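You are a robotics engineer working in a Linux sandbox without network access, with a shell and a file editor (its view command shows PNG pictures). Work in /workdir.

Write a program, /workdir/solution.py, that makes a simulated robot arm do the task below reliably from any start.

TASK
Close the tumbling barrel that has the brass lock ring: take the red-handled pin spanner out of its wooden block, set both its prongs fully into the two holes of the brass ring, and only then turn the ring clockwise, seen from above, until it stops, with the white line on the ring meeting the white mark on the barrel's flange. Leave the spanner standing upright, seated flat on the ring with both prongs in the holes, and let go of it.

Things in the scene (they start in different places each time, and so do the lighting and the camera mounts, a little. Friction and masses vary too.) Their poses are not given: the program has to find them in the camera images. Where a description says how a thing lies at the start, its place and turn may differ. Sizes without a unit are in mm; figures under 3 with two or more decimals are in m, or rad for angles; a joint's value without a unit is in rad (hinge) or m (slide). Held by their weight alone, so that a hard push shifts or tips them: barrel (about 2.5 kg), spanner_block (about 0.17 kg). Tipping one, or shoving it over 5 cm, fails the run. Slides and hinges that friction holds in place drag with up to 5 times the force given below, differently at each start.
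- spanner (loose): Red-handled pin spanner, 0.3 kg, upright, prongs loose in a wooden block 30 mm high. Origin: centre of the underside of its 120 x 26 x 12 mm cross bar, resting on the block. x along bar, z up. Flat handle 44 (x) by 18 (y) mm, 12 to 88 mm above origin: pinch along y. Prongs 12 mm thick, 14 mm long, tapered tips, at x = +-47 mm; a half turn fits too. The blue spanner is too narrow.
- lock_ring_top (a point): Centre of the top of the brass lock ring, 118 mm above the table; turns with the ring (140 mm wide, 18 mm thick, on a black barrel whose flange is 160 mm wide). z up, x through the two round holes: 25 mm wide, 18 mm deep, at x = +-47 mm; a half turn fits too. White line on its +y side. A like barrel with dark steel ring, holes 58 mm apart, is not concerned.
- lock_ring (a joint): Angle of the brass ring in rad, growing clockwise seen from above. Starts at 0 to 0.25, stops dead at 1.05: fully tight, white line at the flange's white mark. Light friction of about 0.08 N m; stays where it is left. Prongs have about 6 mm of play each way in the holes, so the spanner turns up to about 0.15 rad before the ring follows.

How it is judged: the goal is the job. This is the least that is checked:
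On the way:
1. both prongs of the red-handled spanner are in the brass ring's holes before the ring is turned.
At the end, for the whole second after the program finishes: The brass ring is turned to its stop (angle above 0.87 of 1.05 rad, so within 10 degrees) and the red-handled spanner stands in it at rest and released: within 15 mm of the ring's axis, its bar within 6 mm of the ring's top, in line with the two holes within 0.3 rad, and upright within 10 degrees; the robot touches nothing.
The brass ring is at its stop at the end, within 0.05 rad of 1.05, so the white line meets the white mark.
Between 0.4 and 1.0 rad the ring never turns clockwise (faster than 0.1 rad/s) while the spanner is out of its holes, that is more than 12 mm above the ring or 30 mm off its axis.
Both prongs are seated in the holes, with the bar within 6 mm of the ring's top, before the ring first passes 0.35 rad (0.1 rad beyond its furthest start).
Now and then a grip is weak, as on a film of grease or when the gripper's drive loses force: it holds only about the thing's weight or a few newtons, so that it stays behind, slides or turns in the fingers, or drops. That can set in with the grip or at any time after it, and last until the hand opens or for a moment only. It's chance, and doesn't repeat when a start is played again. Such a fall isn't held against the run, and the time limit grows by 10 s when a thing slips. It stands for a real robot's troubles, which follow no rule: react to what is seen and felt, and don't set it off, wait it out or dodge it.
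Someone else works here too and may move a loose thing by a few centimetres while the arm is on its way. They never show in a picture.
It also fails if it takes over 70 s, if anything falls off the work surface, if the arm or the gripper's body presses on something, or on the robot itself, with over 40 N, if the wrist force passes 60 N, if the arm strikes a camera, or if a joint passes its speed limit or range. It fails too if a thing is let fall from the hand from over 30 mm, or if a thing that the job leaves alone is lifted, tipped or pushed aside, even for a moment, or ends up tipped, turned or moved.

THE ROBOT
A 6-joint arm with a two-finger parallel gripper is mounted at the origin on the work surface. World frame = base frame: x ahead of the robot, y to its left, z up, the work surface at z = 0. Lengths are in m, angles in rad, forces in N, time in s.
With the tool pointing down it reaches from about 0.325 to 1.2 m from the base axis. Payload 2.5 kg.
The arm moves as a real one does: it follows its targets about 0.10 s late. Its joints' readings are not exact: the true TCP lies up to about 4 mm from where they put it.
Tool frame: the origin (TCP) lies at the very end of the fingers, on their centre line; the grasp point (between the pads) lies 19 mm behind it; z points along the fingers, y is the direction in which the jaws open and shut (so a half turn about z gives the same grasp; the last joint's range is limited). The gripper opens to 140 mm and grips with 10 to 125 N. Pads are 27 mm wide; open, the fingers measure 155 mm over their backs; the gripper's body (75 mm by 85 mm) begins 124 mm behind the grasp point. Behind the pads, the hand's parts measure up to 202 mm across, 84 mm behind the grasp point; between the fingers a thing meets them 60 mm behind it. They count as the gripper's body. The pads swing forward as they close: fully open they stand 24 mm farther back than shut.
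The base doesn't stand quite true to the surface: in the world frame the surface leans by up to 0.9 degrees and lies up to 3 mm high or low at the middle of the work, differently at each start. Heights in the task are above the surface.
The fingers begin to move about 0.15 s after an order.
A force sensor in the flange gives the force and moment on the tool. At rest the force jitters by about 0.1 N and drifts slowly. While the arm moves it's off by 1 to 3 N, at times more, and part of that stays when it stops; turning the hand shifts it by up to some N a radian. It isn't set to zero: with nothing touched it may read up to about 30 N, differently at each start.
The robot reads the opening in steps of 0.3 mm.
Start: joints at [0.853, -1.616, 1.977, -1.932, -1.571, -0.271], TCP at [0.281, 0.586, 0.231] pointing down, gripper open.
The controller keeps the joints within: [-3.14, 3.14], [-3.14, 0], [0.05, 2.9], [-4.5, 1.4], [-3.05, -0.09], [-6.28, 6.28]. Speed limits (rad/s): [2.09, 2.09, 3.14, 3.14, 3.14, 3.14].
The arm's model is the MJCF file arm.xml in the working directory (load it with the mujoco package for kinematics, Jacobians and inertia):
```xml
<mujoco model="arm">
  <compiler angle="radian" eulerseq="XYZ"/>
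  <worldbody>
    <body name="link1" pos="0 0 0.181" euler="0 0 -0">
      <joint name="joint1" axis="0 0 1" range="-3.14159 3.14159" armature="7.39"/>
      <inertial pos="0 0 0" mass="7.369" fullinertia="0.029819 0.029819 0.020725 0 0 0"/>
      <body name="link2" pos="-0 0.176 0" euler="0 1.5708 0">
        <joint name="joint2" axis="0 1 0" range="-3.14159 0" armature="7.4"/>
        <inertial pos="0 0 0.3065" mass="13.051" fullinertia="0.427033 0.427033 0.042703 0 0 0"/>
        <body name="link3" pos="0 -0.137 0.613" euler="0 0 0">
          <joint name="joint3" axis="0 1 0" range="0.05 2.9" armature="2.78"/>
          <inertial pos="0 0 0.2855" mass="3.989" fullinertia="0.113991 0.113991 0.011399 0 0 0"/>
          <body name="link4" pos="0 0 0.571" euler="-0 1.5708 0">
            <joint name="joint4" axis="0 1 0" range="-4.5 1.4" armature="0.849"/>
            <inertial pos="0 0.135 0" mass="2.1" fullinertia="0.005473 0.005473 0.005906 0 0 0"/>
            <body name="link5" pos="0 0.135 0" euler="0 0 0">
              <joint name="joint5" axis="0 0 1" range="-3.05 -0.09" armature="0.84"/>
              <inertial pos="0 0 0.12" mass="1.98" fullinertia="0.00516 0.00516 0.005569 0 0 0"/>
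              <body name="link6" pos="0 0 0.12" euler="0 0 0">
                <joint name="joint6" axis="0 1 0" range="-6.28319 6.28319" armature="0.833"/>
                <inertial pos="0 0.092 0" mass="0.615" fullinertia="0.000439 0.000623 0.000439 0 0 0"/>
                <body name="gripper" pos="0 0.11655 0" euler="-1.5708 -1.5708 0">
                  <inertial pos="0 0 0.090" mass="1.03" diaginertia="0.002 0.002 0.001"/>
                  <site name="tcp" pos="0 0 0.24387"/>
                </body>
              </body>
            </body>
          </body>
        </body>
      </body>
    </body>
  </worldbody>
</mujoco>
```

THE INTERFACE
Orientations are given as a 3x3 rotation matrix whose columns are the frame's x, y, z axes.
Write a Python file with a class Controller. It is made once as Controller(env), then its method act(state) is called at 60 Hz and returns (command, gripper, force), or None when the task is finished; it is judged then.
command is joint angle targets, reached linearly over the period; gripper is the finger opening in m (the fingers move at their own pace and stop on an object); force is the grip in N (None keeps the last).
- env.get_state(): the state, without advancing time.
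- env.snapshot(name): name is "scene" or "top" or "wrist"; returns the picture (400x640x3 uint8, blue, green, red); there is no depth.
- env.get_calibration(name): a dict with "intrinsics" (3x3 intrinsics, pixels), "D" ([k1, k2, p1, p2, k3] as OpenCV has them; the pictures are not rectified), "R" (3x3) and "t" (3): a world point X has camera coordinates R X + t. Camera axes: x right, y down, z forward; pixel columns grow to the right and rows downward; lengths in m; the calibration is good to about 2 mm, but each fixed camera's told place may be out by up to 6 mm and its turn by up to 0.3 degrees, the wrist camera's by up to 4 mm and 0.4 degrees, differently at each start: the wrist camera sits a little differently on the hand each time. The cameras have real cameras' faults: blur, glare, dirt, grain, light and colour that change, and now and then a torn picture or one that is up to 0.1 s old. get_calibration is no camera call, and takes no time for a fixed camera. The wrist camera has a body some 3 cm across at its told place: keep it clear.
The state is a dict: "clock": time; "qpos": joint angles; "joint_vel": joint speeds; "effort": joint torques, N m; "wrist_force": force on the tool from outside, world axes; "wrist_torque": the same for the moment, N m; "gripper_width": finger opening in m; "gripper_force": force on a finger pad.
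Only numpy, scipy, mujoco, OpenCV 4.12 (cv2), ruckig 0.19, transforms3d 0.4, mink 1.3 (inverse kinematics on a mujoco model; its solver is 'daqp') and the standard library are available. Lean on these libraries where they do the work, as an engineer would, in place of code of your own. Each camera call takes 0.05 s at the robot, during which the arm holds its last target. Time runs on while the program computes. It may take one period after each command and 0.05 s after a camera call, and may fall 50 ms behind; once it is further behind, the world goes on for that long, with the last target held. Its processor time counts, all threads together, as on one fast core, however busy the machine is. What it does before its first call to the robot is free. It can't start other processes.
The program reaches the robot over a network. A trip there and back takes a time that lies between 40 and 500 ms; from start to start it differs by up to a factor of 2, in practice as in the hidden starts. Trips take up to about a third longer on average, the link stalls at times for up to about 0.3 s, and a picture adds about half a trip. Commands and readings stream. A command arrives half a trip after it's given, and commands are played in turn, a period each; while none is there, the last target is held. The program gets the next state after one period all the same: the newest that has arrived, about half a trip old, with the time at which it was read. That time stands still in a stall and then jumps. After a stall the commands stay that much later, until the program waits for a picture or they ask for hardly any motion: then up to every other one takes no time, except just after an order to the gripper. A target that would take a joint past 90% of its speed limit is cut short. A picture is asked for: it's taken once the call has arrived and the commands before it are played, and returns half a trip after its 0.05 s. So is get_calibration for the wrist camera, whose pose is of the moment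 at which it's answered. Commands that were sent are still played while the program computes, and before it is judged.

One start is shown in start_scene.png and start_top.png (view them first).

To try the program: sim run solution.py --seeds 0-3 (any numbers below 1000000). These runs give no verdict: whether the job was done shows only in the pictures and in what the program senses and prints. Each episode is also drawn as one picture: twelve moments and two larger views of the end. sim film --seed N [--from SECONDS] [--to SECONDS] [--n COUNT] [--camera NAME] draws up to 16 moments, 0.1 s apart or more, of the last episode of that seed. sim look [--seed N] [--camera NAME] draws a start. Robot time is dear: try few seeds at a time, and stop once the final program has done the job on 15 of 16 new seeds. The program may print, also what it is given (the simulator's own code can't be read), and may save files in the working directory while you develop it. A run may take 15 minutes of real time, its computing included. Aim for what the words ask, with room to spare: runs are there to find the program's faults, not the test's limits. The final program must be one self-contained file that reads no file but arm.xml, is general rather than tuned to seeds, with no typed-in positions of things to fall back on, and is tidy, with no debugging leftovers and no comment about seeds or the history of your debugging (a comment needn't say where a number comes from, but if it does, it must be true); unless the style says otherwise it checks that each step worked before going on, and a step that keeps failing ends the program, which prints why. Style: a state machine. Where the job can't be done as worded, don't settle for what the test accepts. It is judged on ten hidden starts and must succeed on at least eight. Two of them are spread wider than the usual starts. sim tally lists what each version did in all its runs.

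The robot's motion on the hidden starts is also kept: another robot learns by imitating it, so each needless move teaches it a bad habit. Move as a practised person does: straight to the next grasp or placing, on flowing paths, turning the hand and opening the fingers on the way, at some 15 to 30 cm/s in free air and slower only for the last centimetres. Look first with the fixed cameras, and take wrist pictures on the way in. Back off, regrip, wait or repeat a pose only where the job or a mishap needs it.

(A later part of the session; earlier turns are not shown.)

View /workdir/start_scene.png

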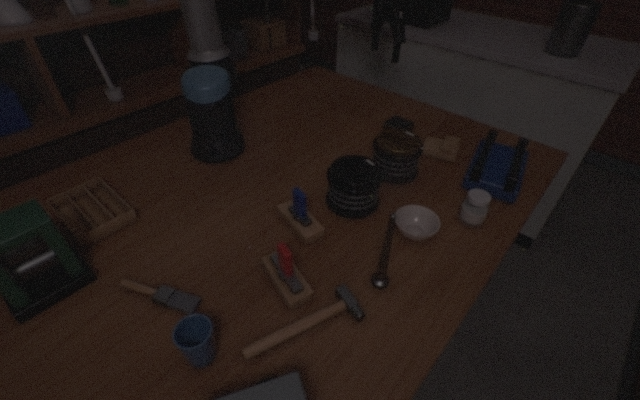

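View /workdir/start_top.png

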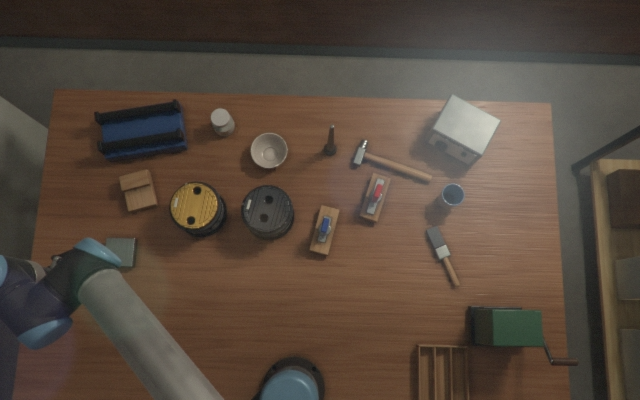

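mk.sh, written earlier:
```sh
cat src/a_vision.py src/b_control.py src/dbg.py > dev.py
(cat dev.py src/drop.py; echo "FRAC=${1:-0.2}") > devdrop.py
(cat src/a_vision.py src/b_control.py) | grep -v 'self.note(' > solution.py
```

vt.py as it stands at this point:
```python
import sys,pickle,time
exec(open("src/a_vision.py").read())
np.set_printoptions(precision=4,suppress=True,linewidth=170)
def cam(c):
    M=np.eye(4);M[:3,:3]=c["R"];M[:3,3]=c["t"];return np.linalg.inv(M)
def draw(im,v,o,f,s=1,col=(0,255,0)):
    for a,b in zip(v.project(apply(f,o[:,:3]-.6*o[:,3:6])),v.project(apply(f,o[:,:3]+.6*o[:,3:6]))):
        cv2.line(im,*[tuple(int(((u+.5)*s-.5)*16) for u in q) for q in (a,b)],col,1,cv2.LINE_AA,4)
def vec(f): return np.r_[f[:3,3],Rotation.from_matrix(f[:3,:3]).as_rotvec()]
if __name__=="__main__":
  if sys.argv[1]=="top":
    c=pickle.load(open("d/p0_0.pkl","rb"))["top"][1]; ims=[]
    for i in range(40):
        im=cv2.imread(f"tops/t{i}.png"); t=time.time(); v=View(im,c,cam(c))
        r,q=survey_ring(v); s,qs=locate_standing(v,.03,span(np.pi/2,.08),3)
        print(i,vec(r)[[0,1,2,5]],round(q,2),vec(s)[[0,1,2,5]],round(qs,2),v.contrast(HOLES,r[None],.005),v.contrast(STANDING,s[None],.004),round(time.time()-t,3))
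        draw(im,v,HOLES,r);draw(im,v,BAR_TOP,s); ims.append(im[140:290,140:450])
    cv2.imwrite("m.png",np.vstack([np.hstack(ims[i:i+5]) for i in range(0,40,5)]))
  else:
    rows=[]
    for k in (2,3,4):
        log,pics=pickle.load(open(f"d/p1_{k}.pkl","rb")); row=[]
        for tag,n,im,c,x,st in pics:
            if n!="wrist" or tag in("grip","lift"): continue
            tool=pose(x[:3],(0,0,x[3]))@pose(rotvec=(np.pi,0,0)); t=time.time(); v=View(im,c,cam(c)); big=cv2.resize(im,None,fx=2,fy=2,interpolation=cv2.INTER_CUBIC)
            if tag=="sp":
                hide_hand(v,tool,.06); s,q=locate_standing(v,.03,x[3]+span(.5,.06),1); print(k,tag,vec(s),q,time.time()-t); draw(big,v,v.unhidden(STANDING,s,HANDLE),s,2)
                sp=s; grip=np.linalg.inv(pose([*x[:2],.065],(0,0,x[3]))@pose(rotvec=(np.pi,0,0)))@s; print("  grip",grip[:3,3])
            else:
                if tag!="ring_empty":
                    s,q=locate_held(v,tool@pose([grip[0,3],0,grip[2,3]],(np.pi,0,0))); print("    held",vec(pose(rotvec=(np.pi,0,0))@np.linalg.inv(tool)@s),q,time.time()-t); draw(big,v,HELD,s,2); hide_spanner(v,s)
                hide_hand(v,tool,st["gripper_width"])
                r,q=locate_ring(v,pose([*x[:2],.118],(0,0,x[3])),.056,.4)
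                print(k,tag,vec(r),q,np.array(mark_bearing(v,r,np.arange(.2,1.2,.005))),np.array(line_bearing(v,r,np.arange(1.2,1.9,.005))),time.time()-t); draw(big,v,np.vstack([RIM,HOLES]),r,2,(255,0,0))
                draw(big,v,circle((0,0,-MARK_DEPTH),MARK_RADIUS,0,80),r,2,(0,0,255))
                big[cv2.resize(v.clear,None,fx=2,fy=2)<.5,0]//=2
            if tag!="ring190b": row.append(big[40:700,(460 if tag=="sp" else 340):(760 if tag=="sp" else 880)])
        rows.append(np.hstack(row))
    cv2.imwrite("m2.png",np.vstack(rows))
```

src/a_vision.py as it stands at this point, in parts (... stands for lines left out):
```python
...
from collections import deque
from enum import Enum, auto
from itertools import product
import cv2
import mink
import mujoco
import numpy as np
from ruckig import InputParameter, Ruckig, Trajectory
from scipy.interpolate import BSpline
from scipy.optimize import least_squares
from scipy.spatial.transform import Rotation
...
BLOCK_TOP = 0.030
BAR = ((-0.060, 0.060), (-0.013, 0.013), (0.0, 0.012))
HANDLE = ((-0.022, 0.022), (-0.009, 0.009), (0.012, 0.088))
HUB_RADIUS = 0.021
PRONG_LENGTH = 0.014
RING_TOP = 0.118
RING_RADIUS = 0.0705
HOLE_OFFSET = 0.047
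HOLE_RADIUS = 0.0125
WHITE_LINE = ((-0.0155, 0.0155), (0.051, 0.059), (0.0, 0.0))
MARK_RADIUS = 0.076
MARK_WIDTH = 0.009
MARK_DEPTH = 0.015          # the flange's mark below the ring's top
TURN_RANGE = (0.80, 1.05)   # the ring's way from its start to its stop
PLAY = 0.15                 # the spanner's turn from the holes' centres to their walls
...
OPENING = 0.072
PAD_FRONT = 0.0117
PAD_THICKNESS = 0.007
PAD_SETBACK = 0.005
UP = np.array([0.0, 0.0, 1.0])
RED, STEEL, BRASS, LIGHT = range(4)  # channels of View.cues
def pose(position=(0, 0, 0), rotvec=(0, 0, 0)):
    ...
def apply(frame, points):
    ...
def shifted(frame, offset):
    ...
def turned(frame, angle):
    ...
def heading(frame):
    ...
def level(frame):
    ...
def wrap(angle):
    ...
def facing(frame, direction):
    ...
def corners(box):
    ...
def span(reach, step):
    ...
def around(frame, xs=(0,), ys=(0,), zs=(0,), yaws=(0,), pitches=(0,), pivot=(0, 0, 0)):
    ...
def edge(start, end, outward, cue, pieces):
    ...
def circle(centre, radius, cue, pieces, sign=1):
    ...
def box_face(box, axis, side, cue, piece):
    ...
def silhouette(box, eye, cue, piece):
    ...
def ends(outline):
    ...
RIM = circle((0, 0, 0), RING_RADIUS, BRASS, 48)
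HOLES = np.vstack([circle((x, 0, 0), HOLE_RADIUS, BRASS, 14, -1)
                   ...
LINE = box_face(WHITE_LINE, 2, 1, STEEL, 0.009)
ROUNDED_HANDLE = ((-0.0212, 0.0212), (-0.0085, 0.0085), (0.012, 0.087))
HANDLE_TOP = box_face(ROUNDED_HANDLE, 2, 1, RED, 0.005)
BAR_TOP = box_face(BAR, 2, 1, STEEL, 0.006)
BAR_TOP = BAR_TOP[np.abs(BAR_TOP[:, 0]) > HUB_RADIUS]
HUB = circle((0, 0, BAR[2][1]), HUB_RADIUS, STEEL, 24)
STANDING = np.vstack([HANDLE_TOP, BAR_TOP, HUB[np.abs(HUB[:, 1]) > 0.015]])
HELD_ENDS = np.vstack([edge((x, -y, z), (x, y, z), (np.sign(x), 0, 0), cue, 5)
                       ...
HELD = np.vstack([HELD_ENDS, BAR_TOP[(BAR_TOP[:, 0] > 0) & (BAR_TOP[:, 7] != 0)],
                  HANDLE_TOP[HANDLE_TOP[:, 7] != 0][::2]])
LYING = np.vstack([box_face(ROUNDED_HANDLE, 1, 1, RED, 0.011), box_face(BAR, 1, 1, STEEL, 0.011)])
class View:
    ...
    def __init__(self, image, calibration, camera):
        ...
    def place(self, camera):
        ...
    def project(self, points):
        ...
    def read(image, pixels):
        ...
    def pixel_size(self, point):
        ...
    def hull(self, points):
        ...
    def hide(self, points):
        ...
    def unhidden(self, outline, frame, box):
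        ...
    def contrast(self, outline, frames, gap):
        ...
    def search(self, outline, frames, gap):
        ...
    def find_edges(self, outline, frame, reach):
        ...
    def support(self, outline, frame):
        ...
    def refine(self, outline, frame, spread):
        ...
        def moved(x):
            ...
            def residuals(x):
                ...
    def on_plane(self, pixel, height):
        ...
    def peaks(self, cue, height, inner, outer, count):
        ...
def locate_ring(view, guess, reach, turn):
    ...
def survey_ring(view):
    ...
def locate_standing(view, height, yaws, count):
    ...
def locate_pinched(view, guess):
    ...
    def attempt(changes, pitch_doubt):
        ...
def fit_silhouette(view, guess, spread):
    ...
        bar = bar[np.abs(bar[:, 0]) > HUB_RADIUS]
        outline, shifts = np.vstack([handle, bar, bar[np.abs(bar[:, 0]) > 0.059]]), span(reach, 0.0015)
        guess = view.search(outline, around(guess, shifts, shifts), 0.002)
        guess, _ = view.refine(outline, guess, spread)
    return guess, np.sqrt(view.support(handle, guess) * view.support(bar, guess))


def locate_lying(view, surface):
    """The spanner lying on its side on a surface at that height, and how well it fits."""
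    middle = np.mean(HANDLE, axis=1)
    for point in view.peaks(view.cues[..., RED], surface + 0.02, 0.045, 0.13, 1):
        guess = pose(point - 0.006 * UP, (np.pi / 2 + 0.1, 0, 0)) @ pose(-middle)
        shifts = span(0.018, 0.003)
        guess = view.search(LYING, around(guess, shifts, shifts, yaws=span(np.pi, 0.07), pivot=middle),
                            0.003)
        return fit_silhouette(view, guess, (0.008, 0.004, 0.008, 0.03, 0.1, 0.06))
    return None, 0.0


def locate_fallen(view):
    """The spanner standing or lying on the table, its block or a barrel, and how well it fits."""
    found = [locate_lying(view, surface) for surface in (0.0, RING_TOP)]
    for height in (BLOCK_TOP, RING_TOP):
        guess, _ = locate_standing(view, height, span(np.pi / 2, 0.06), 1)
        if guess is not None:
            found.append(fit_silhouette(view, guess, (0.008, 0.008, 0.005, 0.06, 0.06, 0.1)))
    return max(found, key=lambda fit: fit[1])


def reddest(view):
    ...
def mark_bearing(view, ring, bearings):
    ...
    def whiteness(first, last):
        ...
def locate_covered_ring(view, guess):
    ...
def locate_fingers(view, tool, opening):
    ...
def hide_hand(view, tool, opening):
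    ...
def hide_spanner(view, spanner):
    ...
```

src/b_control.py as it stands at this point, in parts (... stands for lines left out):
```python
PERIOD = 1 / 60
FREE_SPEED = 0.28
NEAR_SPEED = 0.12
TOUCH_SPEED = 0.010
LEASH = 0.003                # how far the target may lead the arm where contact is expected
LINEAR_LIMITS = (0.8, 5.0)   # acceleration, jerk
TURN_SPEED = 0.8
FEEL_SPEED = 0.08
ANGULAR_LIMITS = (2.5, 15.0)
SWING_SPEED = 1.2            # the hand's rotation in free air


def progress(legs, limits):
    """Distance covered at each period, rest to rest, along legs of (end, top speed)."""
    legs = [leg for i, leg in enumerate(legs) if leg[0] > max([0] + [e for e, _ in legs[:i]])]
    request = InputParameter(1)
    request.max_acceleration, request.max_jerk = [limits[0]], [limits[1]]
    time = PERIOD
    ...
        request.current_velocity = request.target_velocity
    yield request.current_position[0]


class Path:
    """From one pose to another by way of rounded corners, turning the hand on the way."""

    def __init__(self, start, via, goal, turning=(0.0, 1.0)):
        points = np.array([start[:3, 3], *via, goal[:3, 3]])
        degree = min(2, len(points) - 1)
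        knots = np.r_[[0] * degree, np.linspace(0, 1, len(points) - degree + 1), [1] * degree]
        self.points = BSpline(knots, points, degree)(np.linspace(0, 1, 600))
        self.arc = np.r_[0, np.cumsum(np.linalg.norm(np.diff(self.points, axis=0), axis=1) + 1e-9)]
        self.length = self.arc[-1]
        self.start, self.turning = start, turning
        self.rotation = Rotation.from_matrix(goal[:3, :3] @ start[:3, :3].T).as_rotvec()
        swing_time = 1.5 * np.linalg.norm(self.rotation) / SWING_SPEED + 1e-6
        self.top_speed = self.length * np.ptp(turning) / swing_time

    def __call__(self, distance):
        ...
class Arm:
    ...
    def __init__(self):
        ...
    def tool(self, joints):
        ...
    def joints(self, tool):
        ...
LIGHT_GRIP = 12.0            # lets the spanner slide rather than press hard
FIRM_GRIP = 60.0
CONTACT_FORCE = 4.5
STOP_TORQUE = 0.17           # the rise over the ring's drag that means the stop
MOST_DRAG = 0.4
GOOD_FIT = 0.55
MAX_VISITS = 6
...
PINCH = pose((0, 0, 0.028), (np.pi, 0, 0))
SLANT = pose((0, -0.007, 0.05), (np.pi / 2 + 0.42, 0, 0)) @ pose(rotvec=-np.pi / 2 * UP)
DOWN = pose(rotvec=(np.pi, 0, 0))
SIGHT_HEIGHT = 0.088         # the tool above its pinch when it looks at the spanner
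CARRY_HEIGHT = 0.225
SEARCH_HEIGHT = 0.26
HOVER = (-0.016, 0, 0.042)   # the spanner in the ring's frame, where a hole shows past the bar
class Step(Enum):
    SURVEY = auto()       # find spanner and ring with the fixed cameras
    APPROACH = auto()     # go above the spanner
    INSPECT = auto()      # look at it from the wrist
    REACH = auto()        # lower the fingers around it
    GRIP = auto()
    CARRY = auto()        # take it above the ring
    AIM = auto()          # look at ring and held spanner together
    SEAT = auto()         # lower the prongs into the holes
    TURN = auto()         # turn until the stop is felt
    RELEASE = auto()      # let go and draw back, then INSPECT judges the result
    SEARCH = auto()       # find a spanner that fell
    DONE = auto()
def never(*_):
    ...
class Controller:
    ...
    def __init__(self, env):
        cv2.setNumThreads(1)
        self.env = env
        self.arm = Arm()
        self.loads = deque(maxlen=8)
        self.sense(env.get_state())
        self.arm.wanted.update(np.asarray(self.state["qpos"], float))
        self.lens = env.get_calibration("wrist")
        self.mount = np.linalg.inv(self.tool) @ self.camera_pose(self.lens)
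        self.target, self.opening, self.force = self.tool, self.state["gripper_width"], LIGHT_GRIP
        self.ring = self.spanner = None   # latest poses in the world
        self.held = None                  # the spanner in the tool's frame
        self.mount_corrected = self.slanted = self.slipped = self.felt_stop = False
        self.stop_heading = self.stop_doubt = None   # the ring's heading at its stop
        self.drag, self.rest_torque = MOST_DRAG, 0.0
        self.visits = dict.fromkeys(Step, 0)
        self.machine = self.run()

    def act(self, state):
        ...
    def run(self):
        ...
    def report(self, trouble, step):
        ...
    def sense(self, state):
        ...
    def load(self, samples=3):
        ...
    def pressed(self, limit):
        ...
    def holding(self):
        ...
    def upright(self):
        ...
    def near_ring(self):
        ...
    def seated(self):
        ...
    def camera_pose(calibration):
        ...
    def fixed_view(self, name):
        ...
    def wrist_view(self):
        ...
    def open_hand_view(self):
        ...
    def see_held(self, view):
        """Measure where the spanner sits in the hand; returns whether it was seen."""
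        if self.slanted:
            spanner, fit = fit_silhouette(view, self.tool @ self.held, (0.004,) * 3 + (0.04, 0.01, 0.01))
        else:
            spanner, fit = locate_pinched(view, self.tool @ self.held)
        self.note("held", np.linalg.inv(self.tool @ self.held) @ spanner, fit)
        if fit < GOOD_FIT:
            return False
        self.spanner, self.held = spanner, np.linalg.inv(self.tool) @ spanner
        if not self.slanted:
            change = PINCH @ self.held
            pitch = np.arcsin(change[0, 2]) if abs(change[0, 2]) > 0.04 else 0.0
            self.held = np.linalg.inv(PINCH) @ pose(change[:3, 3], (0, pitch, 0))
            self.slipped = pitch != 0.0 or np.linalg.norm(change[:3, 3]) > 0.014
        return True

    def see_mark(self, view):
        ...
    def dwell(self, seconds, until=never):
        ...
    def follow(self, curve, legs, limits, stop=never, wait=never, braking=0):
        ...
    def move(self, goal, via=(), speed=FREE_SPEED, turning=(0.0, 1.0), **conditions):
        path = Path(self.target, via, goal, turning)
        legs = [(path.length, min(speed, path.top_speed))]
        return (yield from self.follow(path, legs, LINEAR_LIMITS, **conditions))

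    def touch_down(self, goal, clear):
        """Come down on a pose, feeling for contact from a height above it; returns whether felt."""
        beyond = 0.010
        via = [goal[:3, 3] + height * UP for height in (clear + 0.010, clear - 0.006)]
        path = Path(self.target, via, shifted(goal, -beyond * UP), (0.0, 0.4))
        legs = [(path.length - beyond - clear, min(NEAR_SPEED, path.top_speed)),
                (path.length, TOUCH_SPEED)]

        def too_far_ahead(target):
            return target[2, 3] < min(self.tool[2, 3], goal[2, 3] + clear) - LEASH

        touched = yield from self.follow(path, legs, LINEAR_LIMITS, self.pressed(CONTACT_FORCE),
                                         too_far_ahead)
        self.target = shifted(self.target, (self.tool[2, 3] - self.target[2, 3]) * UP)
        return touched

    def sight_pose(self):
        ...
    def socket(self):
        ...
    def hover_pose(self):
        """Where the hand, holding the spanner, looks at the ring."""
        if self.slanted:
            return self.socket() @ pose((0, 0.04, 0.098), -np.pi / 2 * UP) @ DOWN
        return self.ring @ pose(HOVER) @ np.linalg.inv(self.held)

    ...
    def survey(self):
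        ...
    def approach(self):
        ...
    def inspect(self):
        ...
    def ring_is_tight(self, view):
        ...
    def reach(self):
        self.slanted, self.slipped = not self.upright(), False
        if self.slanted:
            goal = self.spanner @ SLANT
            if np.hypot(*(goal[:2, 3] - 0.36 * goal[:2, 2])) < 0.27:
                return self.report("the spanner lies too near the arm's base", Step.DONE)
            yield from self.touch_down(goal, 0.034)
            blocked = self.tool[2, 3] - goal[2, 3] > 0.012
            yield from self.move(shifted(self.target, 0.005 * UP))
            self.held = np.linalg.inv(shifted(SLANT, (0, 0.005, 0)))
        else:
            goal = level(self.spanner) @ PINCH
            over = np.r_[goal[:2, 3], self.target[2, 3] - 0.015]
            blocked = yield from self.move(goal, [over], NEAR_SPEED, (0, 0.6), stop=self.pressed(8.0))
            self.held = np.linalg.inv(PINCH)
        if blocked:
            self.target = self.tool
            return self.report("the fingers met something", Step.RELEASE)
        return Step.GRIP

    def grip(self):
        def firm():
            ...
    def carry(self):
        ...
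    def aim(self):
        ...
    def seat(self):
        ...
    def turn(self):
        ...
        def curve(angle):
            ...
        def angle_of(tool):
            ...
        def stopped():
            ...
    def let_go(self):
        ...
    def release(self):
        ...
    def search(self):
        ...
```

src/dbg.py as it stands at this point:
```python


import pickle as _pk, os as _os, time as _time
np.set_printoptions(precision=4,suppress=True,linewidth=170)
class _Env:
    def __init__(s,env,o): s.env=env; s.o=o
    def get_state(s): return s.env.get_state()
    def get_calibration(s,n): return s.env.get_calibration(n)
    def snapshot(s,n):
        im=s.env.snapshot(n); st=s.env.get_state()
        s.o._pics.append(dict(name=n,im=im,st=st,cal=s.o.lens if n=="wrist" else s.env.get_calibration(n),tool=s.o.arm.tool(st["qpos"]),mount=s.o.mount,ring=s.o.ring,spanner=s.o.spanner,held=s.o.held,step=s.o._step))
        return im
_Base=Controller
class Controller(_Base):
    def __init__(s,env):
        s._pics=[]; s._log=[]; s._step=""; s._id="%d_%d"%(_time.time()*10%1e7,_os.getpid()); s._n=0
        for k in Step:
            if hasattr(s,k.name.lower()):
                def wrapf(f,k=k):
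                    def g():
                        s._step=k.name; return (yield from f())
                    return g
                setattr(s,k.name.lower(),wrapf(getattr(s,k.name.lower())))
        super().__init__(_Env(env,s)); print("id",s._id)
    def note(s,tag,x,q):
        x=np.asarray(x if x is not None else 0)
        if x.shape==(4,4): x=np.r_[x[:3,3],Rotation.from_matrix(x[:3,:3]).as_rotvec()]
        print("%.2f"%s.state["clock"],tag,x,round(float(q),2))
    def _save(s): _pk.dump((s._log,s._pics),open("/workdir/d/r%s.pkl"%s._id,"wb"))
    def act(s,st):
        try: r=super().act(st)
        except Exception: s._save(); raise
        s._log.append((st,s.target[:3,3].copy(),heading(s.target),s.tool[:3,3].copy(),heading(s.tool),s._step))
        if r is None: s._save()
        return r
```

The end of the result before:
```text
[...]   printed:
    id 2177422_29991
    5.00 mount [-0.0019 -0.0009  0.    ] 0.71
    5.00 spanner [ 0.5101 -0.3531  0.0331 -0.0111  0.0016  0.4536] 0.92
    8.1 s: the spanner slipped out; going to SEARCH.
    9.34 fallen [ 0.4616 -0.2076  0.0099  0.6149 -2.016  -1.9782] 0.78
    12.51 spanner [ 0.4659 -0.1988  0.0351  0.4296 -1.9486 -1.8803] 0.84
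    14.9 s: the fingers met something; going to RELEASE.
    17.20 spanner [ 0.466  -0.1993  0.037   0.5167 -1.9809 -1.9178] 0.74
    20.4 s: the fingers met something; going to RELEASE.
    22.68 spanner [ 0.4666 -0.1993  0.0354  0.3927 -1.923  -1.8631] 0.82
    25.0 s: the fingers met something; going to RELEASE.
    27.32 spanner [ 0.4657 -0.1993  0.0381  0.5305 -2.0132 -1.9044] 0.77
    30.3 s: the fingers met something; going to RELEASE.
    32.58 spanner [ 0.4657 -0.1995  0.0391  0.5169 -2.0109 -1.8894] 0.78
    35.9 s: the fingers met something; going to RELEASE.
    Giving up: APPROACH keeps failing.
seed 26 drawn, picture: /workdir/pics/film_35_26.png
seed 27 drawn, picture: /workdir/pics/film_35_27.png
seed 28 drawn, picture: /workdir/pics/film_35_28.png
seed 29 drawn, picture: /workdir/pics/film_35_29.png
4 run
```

```bash
cd /workdir; python - <<'E'
exec(open("vt.py").read().split("if __name__")[0])
ims=[]
for i,idx in (("2177422_29986",(2,3)),("2177422_29991",(2,3)),("2177423_29988",(3,4,5))):
    log,pics=pickle.load(open(f"d/r{i}.pkl","rb"))
    for k in idx:
        p=pics[k]; v=View(p["im"],p["cal"],p["tool"]@p["mount"]); im=p["im"].copy()
        if p["step"] in("AIM","SEAT"): s,q=fit_silhouette(v,p["tool"]@p["held"],(0.004,)*3+(0.04,.01,.01))
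        else: hide_hand(v,p["tool"],.072); s,q=locate_fallen(v)
        print(p["step"],s[:3,3],s[2,:3],q)
        eye=apply(np.linalg.inv(s),v.eye[None])[0]; draw(im,v,np.vstack([silhouette(b,eye,0,.008) for b in(BAR,ROUNDED_HANDLE)]),s,1); ims.append(im)
    print([l[3].round(4) for a,l in zip(log,log[1:]) if a[5]=="REACH" and l[5]!="REACH"])
ims+= [ims[0]*0]*2
cv2.imwrite("m.png",np.vstack([np.hstack(ims[i:i+3]) for i in (0,3,6)]))
E
```

View /workdir/m.png

View /workdir/pics/film_35_28.png

```text
SEARCH [ 0.458  -0.2231  0.0203] [ 0.2297  0.9732 -0.0107] 0.696630546019236
INSPECT [ 0.4624 -0.2199  0.0345] [-0.0394  0.9981 -0.048 ] 0.6676978608895887
[array([ 0.4863, -0.409 ,  0.0707]), array([ 0.4446, -0.1739,  0.0471]), array([ 0.4451, -0.1734,  0.044 ]), array([ 0.4453, -0.1735,  0.044 ]), array([ 0.4452, -0.1737,  0.0433]), array([ 0.4451, -0.1734,  0.0424])]
SEARCH [ 0.4616 -0.2076  0.0099] [-0.1134  0.9925 -0.0467] 0.7779866052154991
INSPECT [ 0.4659 -0.1988  0.0351] [ 0.0703  0.9974 -0.0176] 0.8415069644939762
[array([ 0.5102, -0.3531,  0.0784]), array([ 0.4417, -0.1556,  0.0613]), array([ 0.4425, -0.1557,  0.0556]), array([ 0.442 , -0.1565,  0.0642]), array([ 0.4425, -0.1557,  0.0563]), array([ 0.4423, -0.1561,  0.0574])]
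Traceback (most recent call last):
  File "<stdin>", line 4, in <module>
FileNotFoundError: [Errno 2] No such file or directory: 'd/r2177423_29988.pkl'
```

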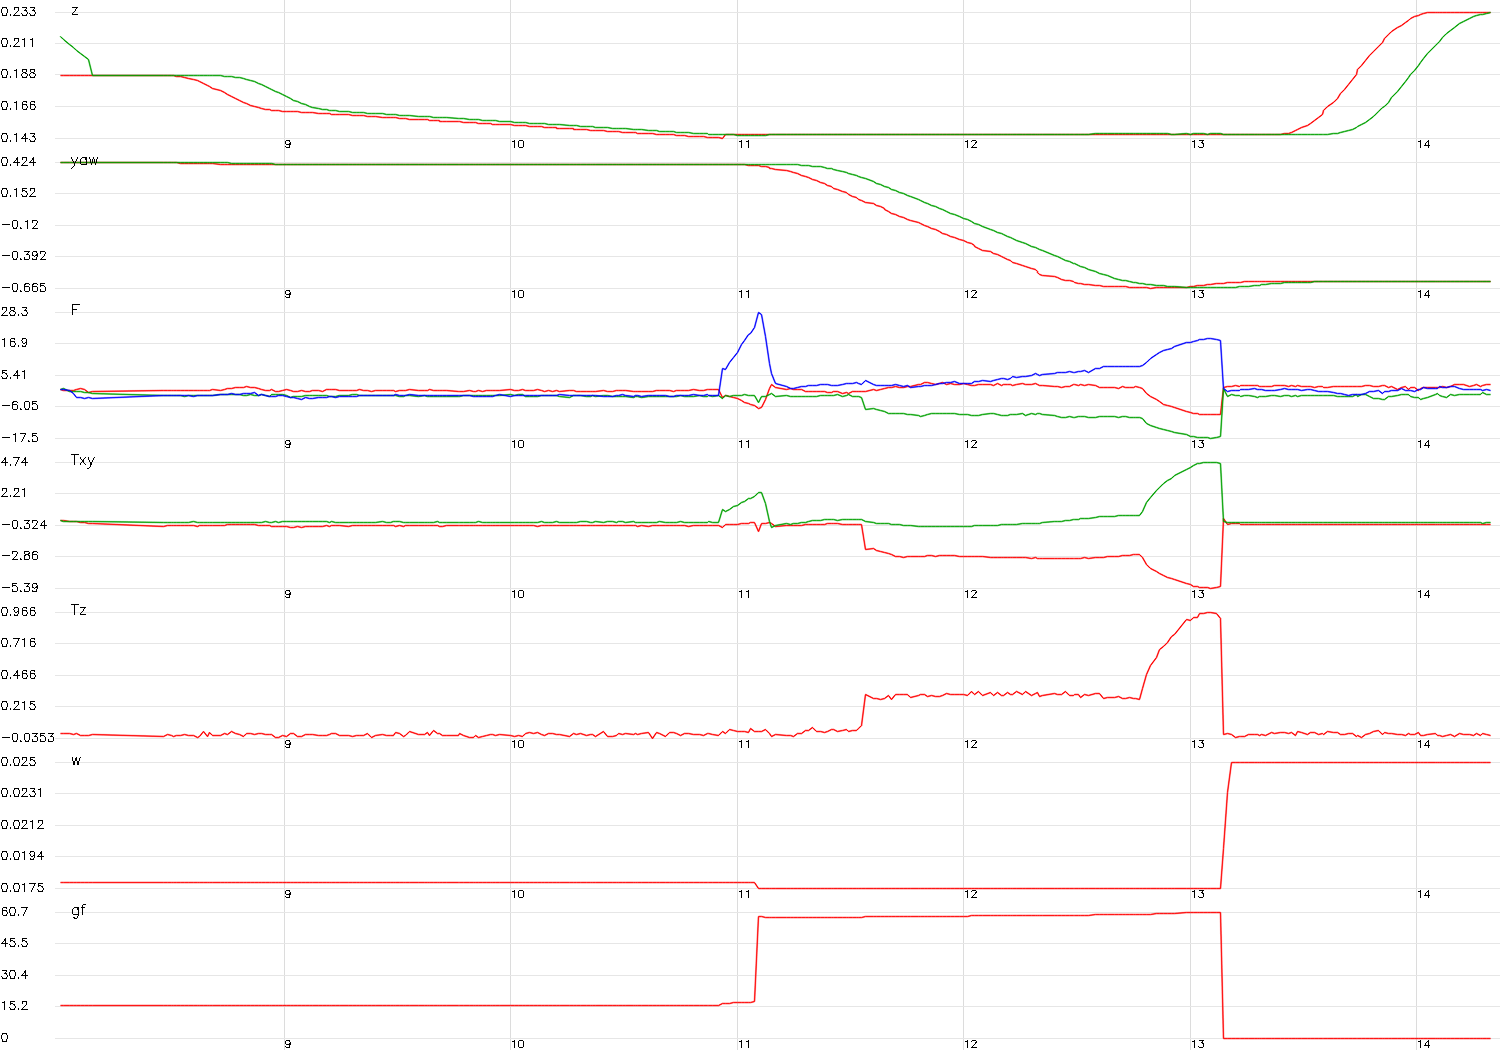

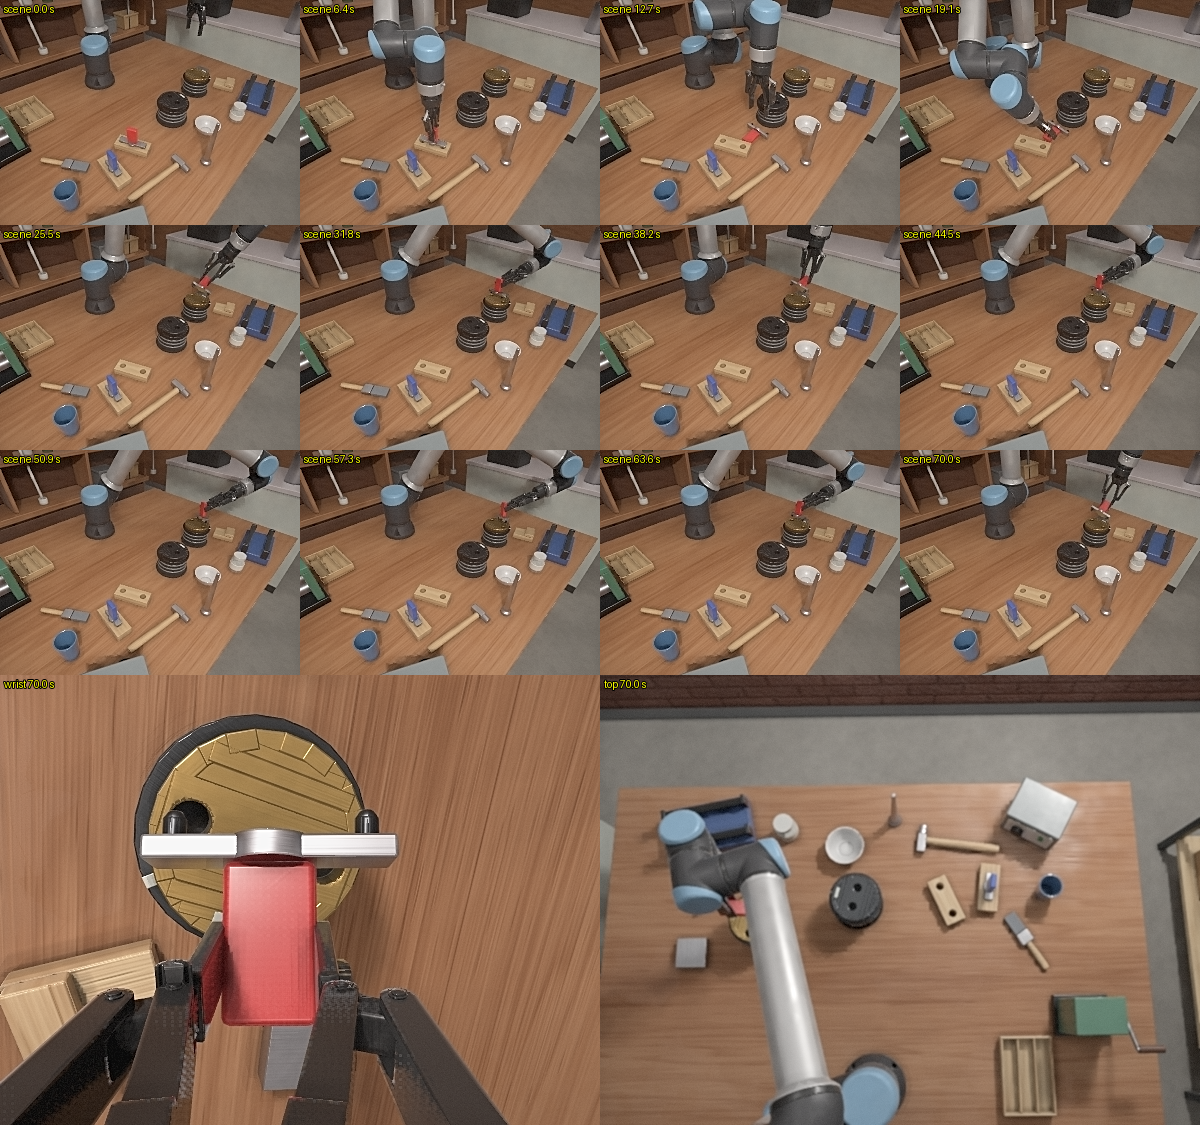

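```bash
cd /workdir; sim film --seed 28 --from 45.5 --to 47 --n 2 --camera wrist; sim film --seed 26 --from 12 --to 17 --n 4; sim film --seed 29 --from 12 --to 15 --n 4
```

```text
picture: /workdir/pics/part_0_28.png
picture: /workdir/pics/part_1_26.png
picture: /workdir/pics/part_2_29.png
```

```bash
cd /workdir; python - <<'E'
import cv2,numpy as np
L=[cv2.imread(f"pics/{n}.png") for n in("part_0_28","part_1_26","part_2_29")]; print([l.shape for l in L])
L=[cv2.resize(l,None,fx=1400/l.shape[1],fy=1400/l.shape[1]) for l in L]
w=[]
import pickle
for i in ("2177422_29986","2177422_29991"):
    w.append(cv2.resize(pickle.load(open(f"d/r{i}.pkl","rb"))[1][3]["im"],(700,437)))
cv2.imwrite("m.png",np.vstack(L+[np.hstack(w)]))
E
```

View /workdir/m.png

```text
[(450, 1200, 3), (900, 1200, 3), (900, 1200, 3)]
```

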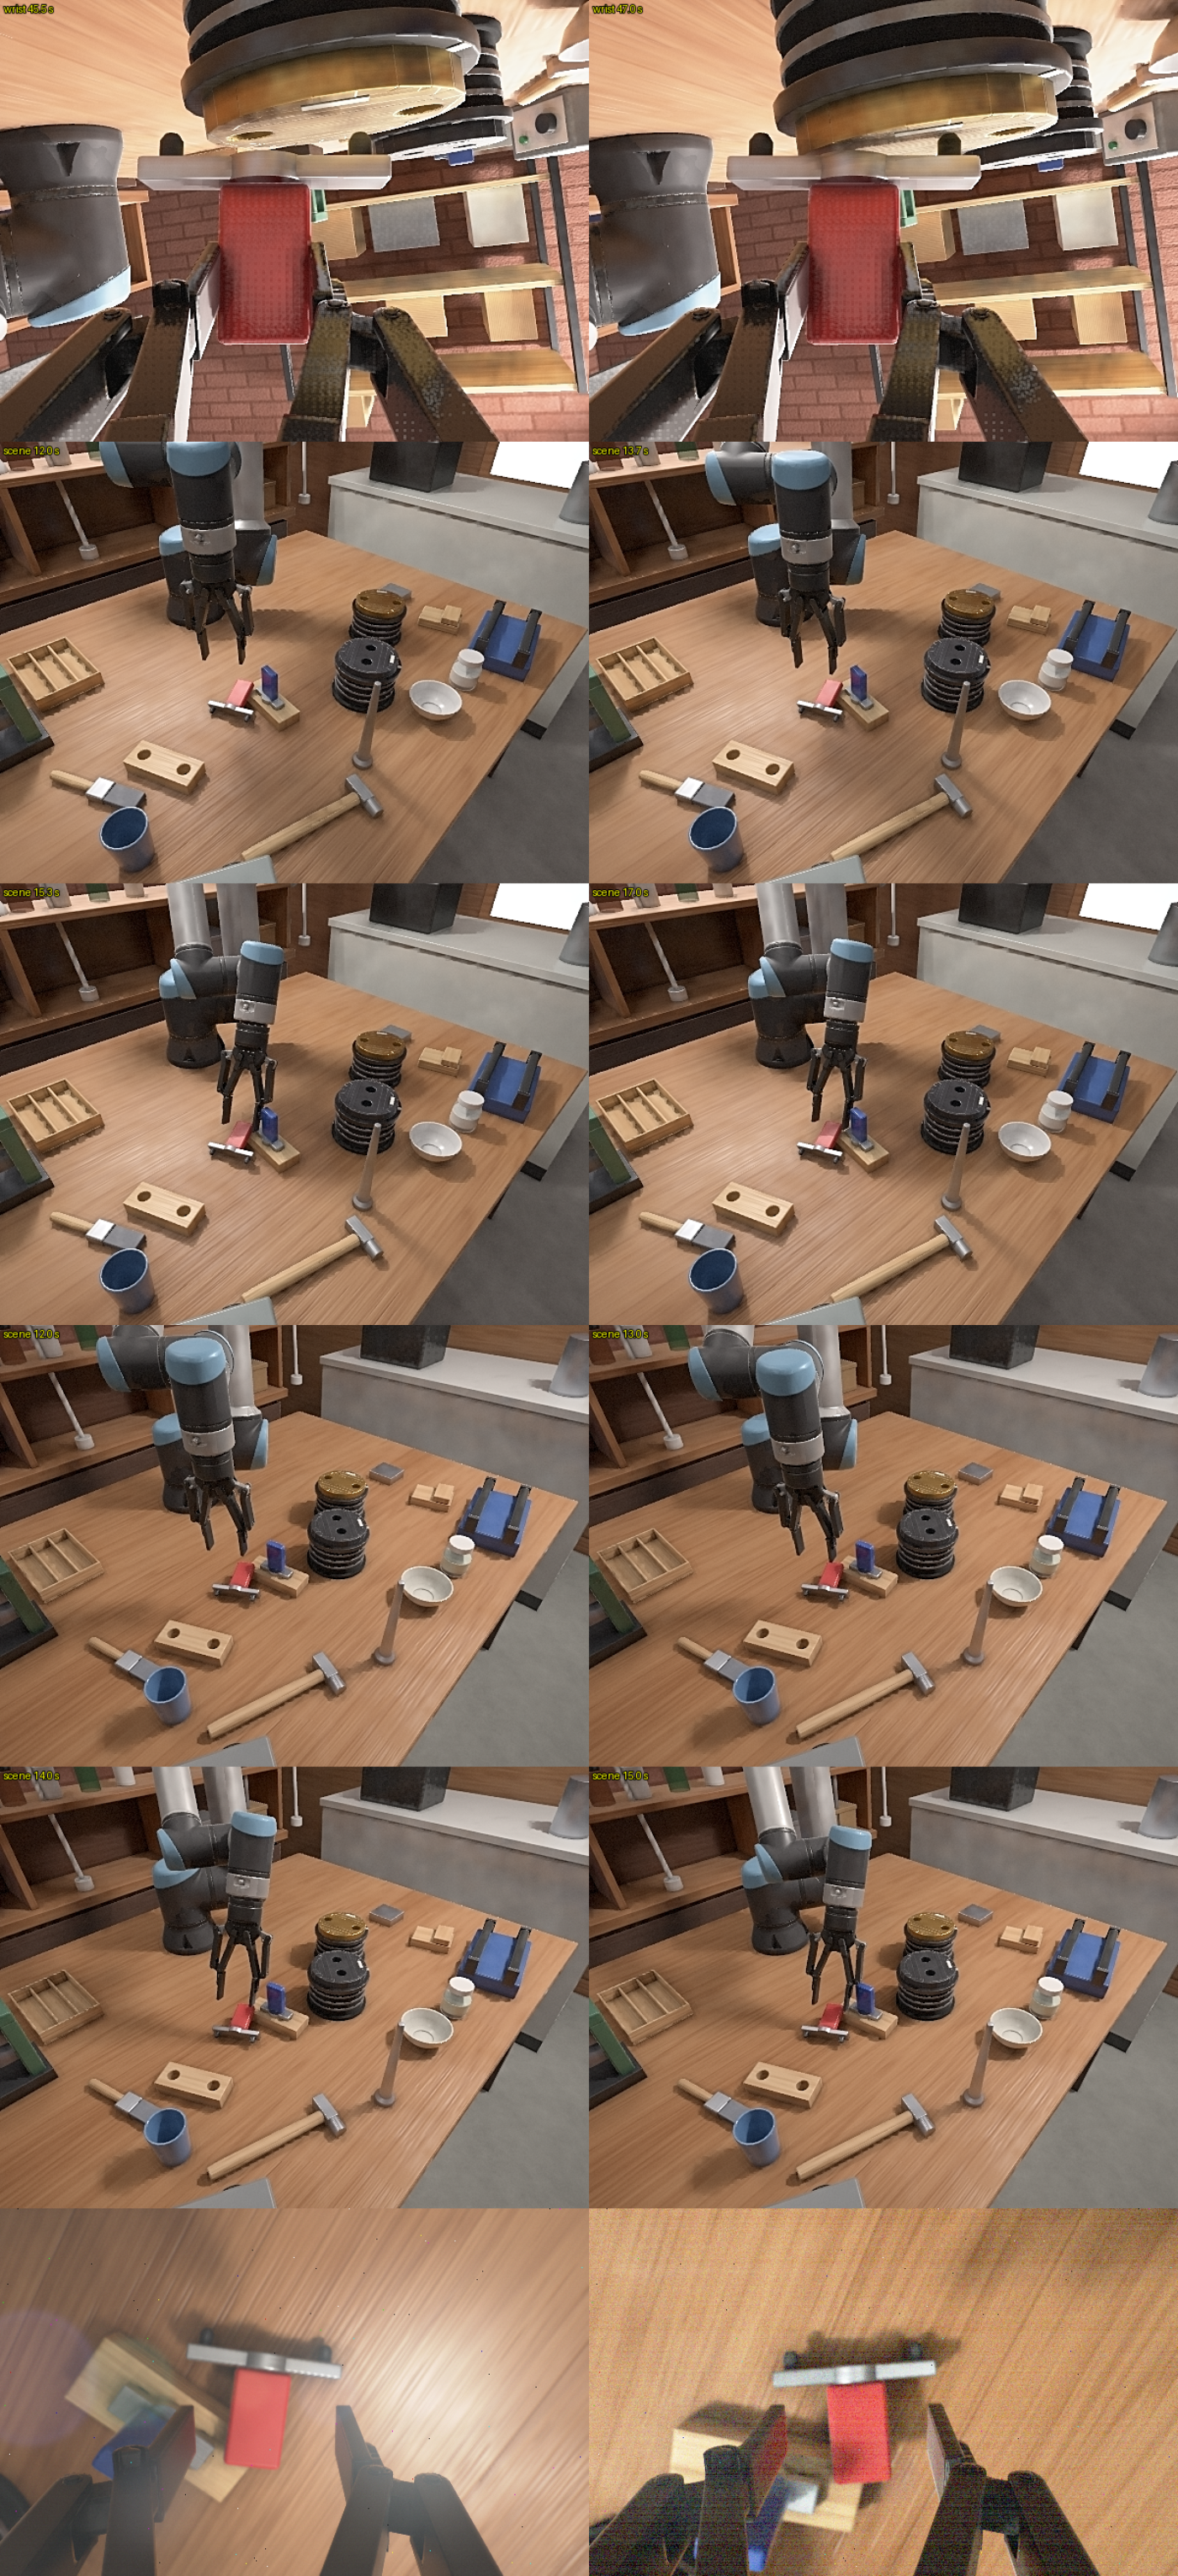

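```bash
cd /workdir; python - <<'E'
s=open("src/a_vision.py").read()
a=s.index("def locate_lying"); b=s.index("    for height in (BLOCK_TOP, RING_TOP)")
s=s[:a]+'''def locate_lying(view, height, slope):
    """The spanner on its side, given its handle's height and slope, and how well it fits."""
    middle = np.mean(HANDLE, axis=1)
    for point in view.peaks(view.cues[..., RED], height, 0.045, 0.13, 1):
        guess = pose(point, (np.pi / 2 - slope, 0, 0)) @ pose(-middle)
        shifts = span(0.016, 0.004)
        guesses = around(guess, shifts, shifts, yaws=span(np.pi, 0.08), pivot=middle)
        return fit_silhouette(view, view.search(LYING, guesses, 0.003),
                              (0.008, 0.002, 0.008, 0.02, 0.1, 0.04))
    return None, 0.0


def locate_fallen(view):
    """The spanner standing or lying on the table, a block or a barrel, and how well it fits."""
    on_table, propped_on_block, on_barrel = (0.014, -0.13), (0.033, 0.25), (RING_TOP + 0.014, -0.13)
    found = [locate_lying(view, *rest) for rest in (on_table, propped_on_block, on_barrel)]
'''+s[b:]
open("src/a_vision.py","w").write(s)
s=open("src/b_control.py").read()
s=s.replace("def __init__(self, start, via, goal, turning=(0.0, 1.0)):","def __init__(self, start, via, goal, turning, wrist_angle):")
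s=s.replace('''        swing_time =''','''        angle = np.linalg.norm(self.rotation)
        if angle > 1.0 and abs(wrist_angle + self.rotation @ start[:3, 2]) > WRIST_RANGE:
            self.rotation *= 1 - 2 * np.pi / angle
        swing_time =''').replace("# the hand's rotation in free air\n","# the hand's rotation in free air\nWRIST_RANGE = 4.7            # beyond it the hand turns the other way round\n")
s=s.replace("Path(self.target, via, goal, turning)","Path(self.target, via, goal, turning, self.state[\"qpos\"][5])").replace("-beyond * UP), (0.0, 0.4))","-beyond * UP), (0.0, 0.4), self.state[\"qpos\"][5])")
s=s.replace("pose((0, 0.04, 0.098), -np.pi / 2 * UP) @ DOWN","pose((0, -0.065, 0.105), np.pi / 2 * UP) @ DOWN")
s=s.replace('''            yield from self.touch_down(goal, 0.034)
            blocked = self.tool[2, 3] - goal[2, 3] > 0.012
            yield from self.move(shifted(self.target, 0.005 * UP))
            self.held = np.linalg.inv(shifted(SLANT, (0, 0.005, 0)))
''','''            touched = yield from self.touch_down(goal, 0.034)
            blocked = self.tool[2, 3] - goal[2, 3] > 0.015
            yield from self.move(shifted(self.target, 0.005 * UP))
            self.held = np.linalg.inv(shifted(SLANT, (0, 0.005 if touched else -0.005, 0)))
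''')
s=s.replace("(0.004,) * 3 + (0.04, 0.01, 0.01)","(0.004, 0.006, 0.004, 0.03, 0.01, 0.01)")
s=s.replace('''            self.target = self.tool
            return self.report("the fingers met something", Step.RELEASE)''','''            self.target, self.knocks = self.tool, self.knocks + 1
            if self.knocks > 1:
                return self.report("something keeps the fingers from the handle", Step.DONE)
            return self.report("the fingers met something", Step.RELEASE)''').replace("        self.visits = dict","        self.knocks = 0\n        self.visits = dict")
open("src/b_control.py","w").write(s)
s=open("src/dbg.py").read()
s=s.replace("if r is None: s._save()","if r is None or (st['clock']>67 and not s._n): s._save(); s._n=1")
open("src/dbg.py","w").write(s)
E
python - <<'E'
exec(open("vt.py").read().split("if __name__")[0])
for i,idx in (("2177422_29986",(2,3,4)),("2177422_29991",(2,3,4)),("2168880_14453",(2,)),("2169035_15196",(2,))):
    log,pics=pickle.load(open(f"d/r{i}.pkl","rb"))
    for k in idx:
        p=pics[k]; v=View(p["im"],p["cal"],p["tool"]@p["mount"]); hide_hand(v,p["tool"],.072)
        for r in ((.014,-.13),(.033,.25)):
            s,q=locate_lying(v,*r); print(i,k,s[:3,3],s[2,:3],round(q,2),end="  |  ")
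        print()
E
sh mk.sh 0.12; sim run devdrop.py --seeds 28-29 | tee out.txt
```

```text
2177422_29986 2 [ 0.4563 -0.2236  0.021 ] [ 0.0312  0.9975 -0.0634] 0.58  |  2177422_29986 2 [ 0.4555 -0.2231  0.0163] [0.0819 0.9717 0.2216] 0.69  |  
2177422_29986 3 [ 0.4245 -0.1279  0.0327] [ 0.0133  0.997  -0.0766] 0.0  |  2177422_29986 3 [ 0.4631 -0.2203  0.0202] [-0.0338  0.9697  0.2421] 0.97  |  
2177422_29986 4 [ 0.4255 -0.1274  0.0326] [ 0.0403  0.9963 -0.076 ] 0.29  |  2177422_29986 4 [ 0.4629 -0.22    0.0206] [0.0695 0.967  0.245 ] 1.0  |  
2177422_29991 2 [ 0.4627 -0.207   0.0161] [-0.0465  0.9968 -0.0644] 0.75  |  2177422_29991 2 [ 0.4648 -0.2006  0.0205] [-0.1071  0.971   0.2137] 0.94  |  
2177422_29991 3 [ 0.4684 -0.2016  0.0224] [ 0.0358  0.9974 -0.0631] 0.57  |  2177422_29991 3 [ 0.4658 -0.1992  0.023 ] [0.0503 0.967  0.2498] 0.97  |  
2177422_29991 4 [ 0.4652 -0.1977  0.033 ] [-0.0086  0.9946 -0.103 ] 0.7  |  2177422_29991 4 [ 0.4659 -0.1988  0.0224] [-0.001   0.9653  0.261 ] 1.0  |  
2168880_14453 2 [ 0.489  -0.2275  0.0131] [-0.0177  0.9979 -0.0627] 0.71  |  2168880_14453 2 [ 0.4903 -0.2254  0.0168] [0.1313 0.9732 0.1887] 0.74  |  
2169035_15196 2 [0.6015 0.0609 0.0183] [ 0.0227  0.993  -0.1163] 0.66  |  2169035_15196 2 [0.6002 0.0574 0.017 ] [-0.0134  0.9845  0.1746] 0.68  |  
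seed 28: stopped at 10.81 s: the force at the wrist passed 60 N (10.81 s, 0.53 s of it while the program computed)
  peaks (forces smoothed over 0.04 s; joint_speed as a share of its limit): {'wrist_N': 65.76, 'joint_speed': 0.31}
  printed:
    id 2179259_2453
    4.33 mount [ 0.0036 -0.0025  0.    ] 0.5
    4.33 spanner [ 0.5589 -0.2253  0.0281 -0.0018 -0.0059  0.4093] 1.0
    7.5 s: the spanner slipped out; going to SEARCH.
    8.47 mount [ 0.0036 -0.0025  0.    ] 0.9
    8.47 fallen [ 0.5625 -0.0618  0.0091  0.0407 -0.0149  0.3618] 0.84
    10.34 spanner [ 0.5617 -0.0598  0.013  -0.0174 -0.0077  0.3462] 0.93
seed 29: ran (41.08 s, 1.03 s of it while the program computed)
  peaks (forces smoothed over 0.04 s; joint_speed as a share of its limit): {'wrist_N': 56.13, 'joint_speed': 0.38}
  printed:
    id 2179259_2454
    4.98 mount [-0.0018 -0.0003  0.    ] 0.75
    4.98 spanner [ 0.5097 -0.3528  0.0327 -0.013   0.0024  0.4554] 0.95
    8.1 s: the spanner slipped out; going to SEARCH.
    9.32 fallen [ 0.4613 -0.1907  0.0216  0.4869 -1.7215 -2.2349] 0.91
    12.32 spanner [ 0.4632 -0.1909  0.0254  0.3843 -1.7019 -2.176 ] 0.94
    23.84 held [-0.001  -0.0042 -0.0014 -0.0199  0.0055 -0.0361] 0.65
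    23.84 ring [ 0.4258  0.2591  0.1167 -0.0002  0.0001  0.155 ] 0.95
    23.84 way 0.9923539063852758 0.04
    29.33 gap -0.0022210716965384014 1.0
    29.3 s: the spanner needs a fresh grip; going to RELEASE.
    33.58 spanner [ 0.4257  0.2609  0.1143 -0.0117  0.0034  0.1177] 1.0
    33.58 end [ 0.0002  0.0004 -0.001  -0.009   0.0049 -0.0411] 1.0
    33.58 left 0.9912316108202948 1.0
    37.85 stop [0.0013 0.2003] 1.0
    39.62 spanner [ 0.4261  0.2614  0.1143 -0.0051 -0.0035 -0.9793] 1.0
    39.62 end [-0.0004  0.0001 -0.0007 -0.003  -0.0017 -0.1511] 1.0
    39.62 left 0.029242814128357164 0.98
    39.6 s: the ring is at its stop, the spanner stands in it.
seed 28 drawn, picture: /workdir/pics/film_37_28.png
seed 29 drawn, picture: /workdir/pics/film_37_29.png
2 run
```

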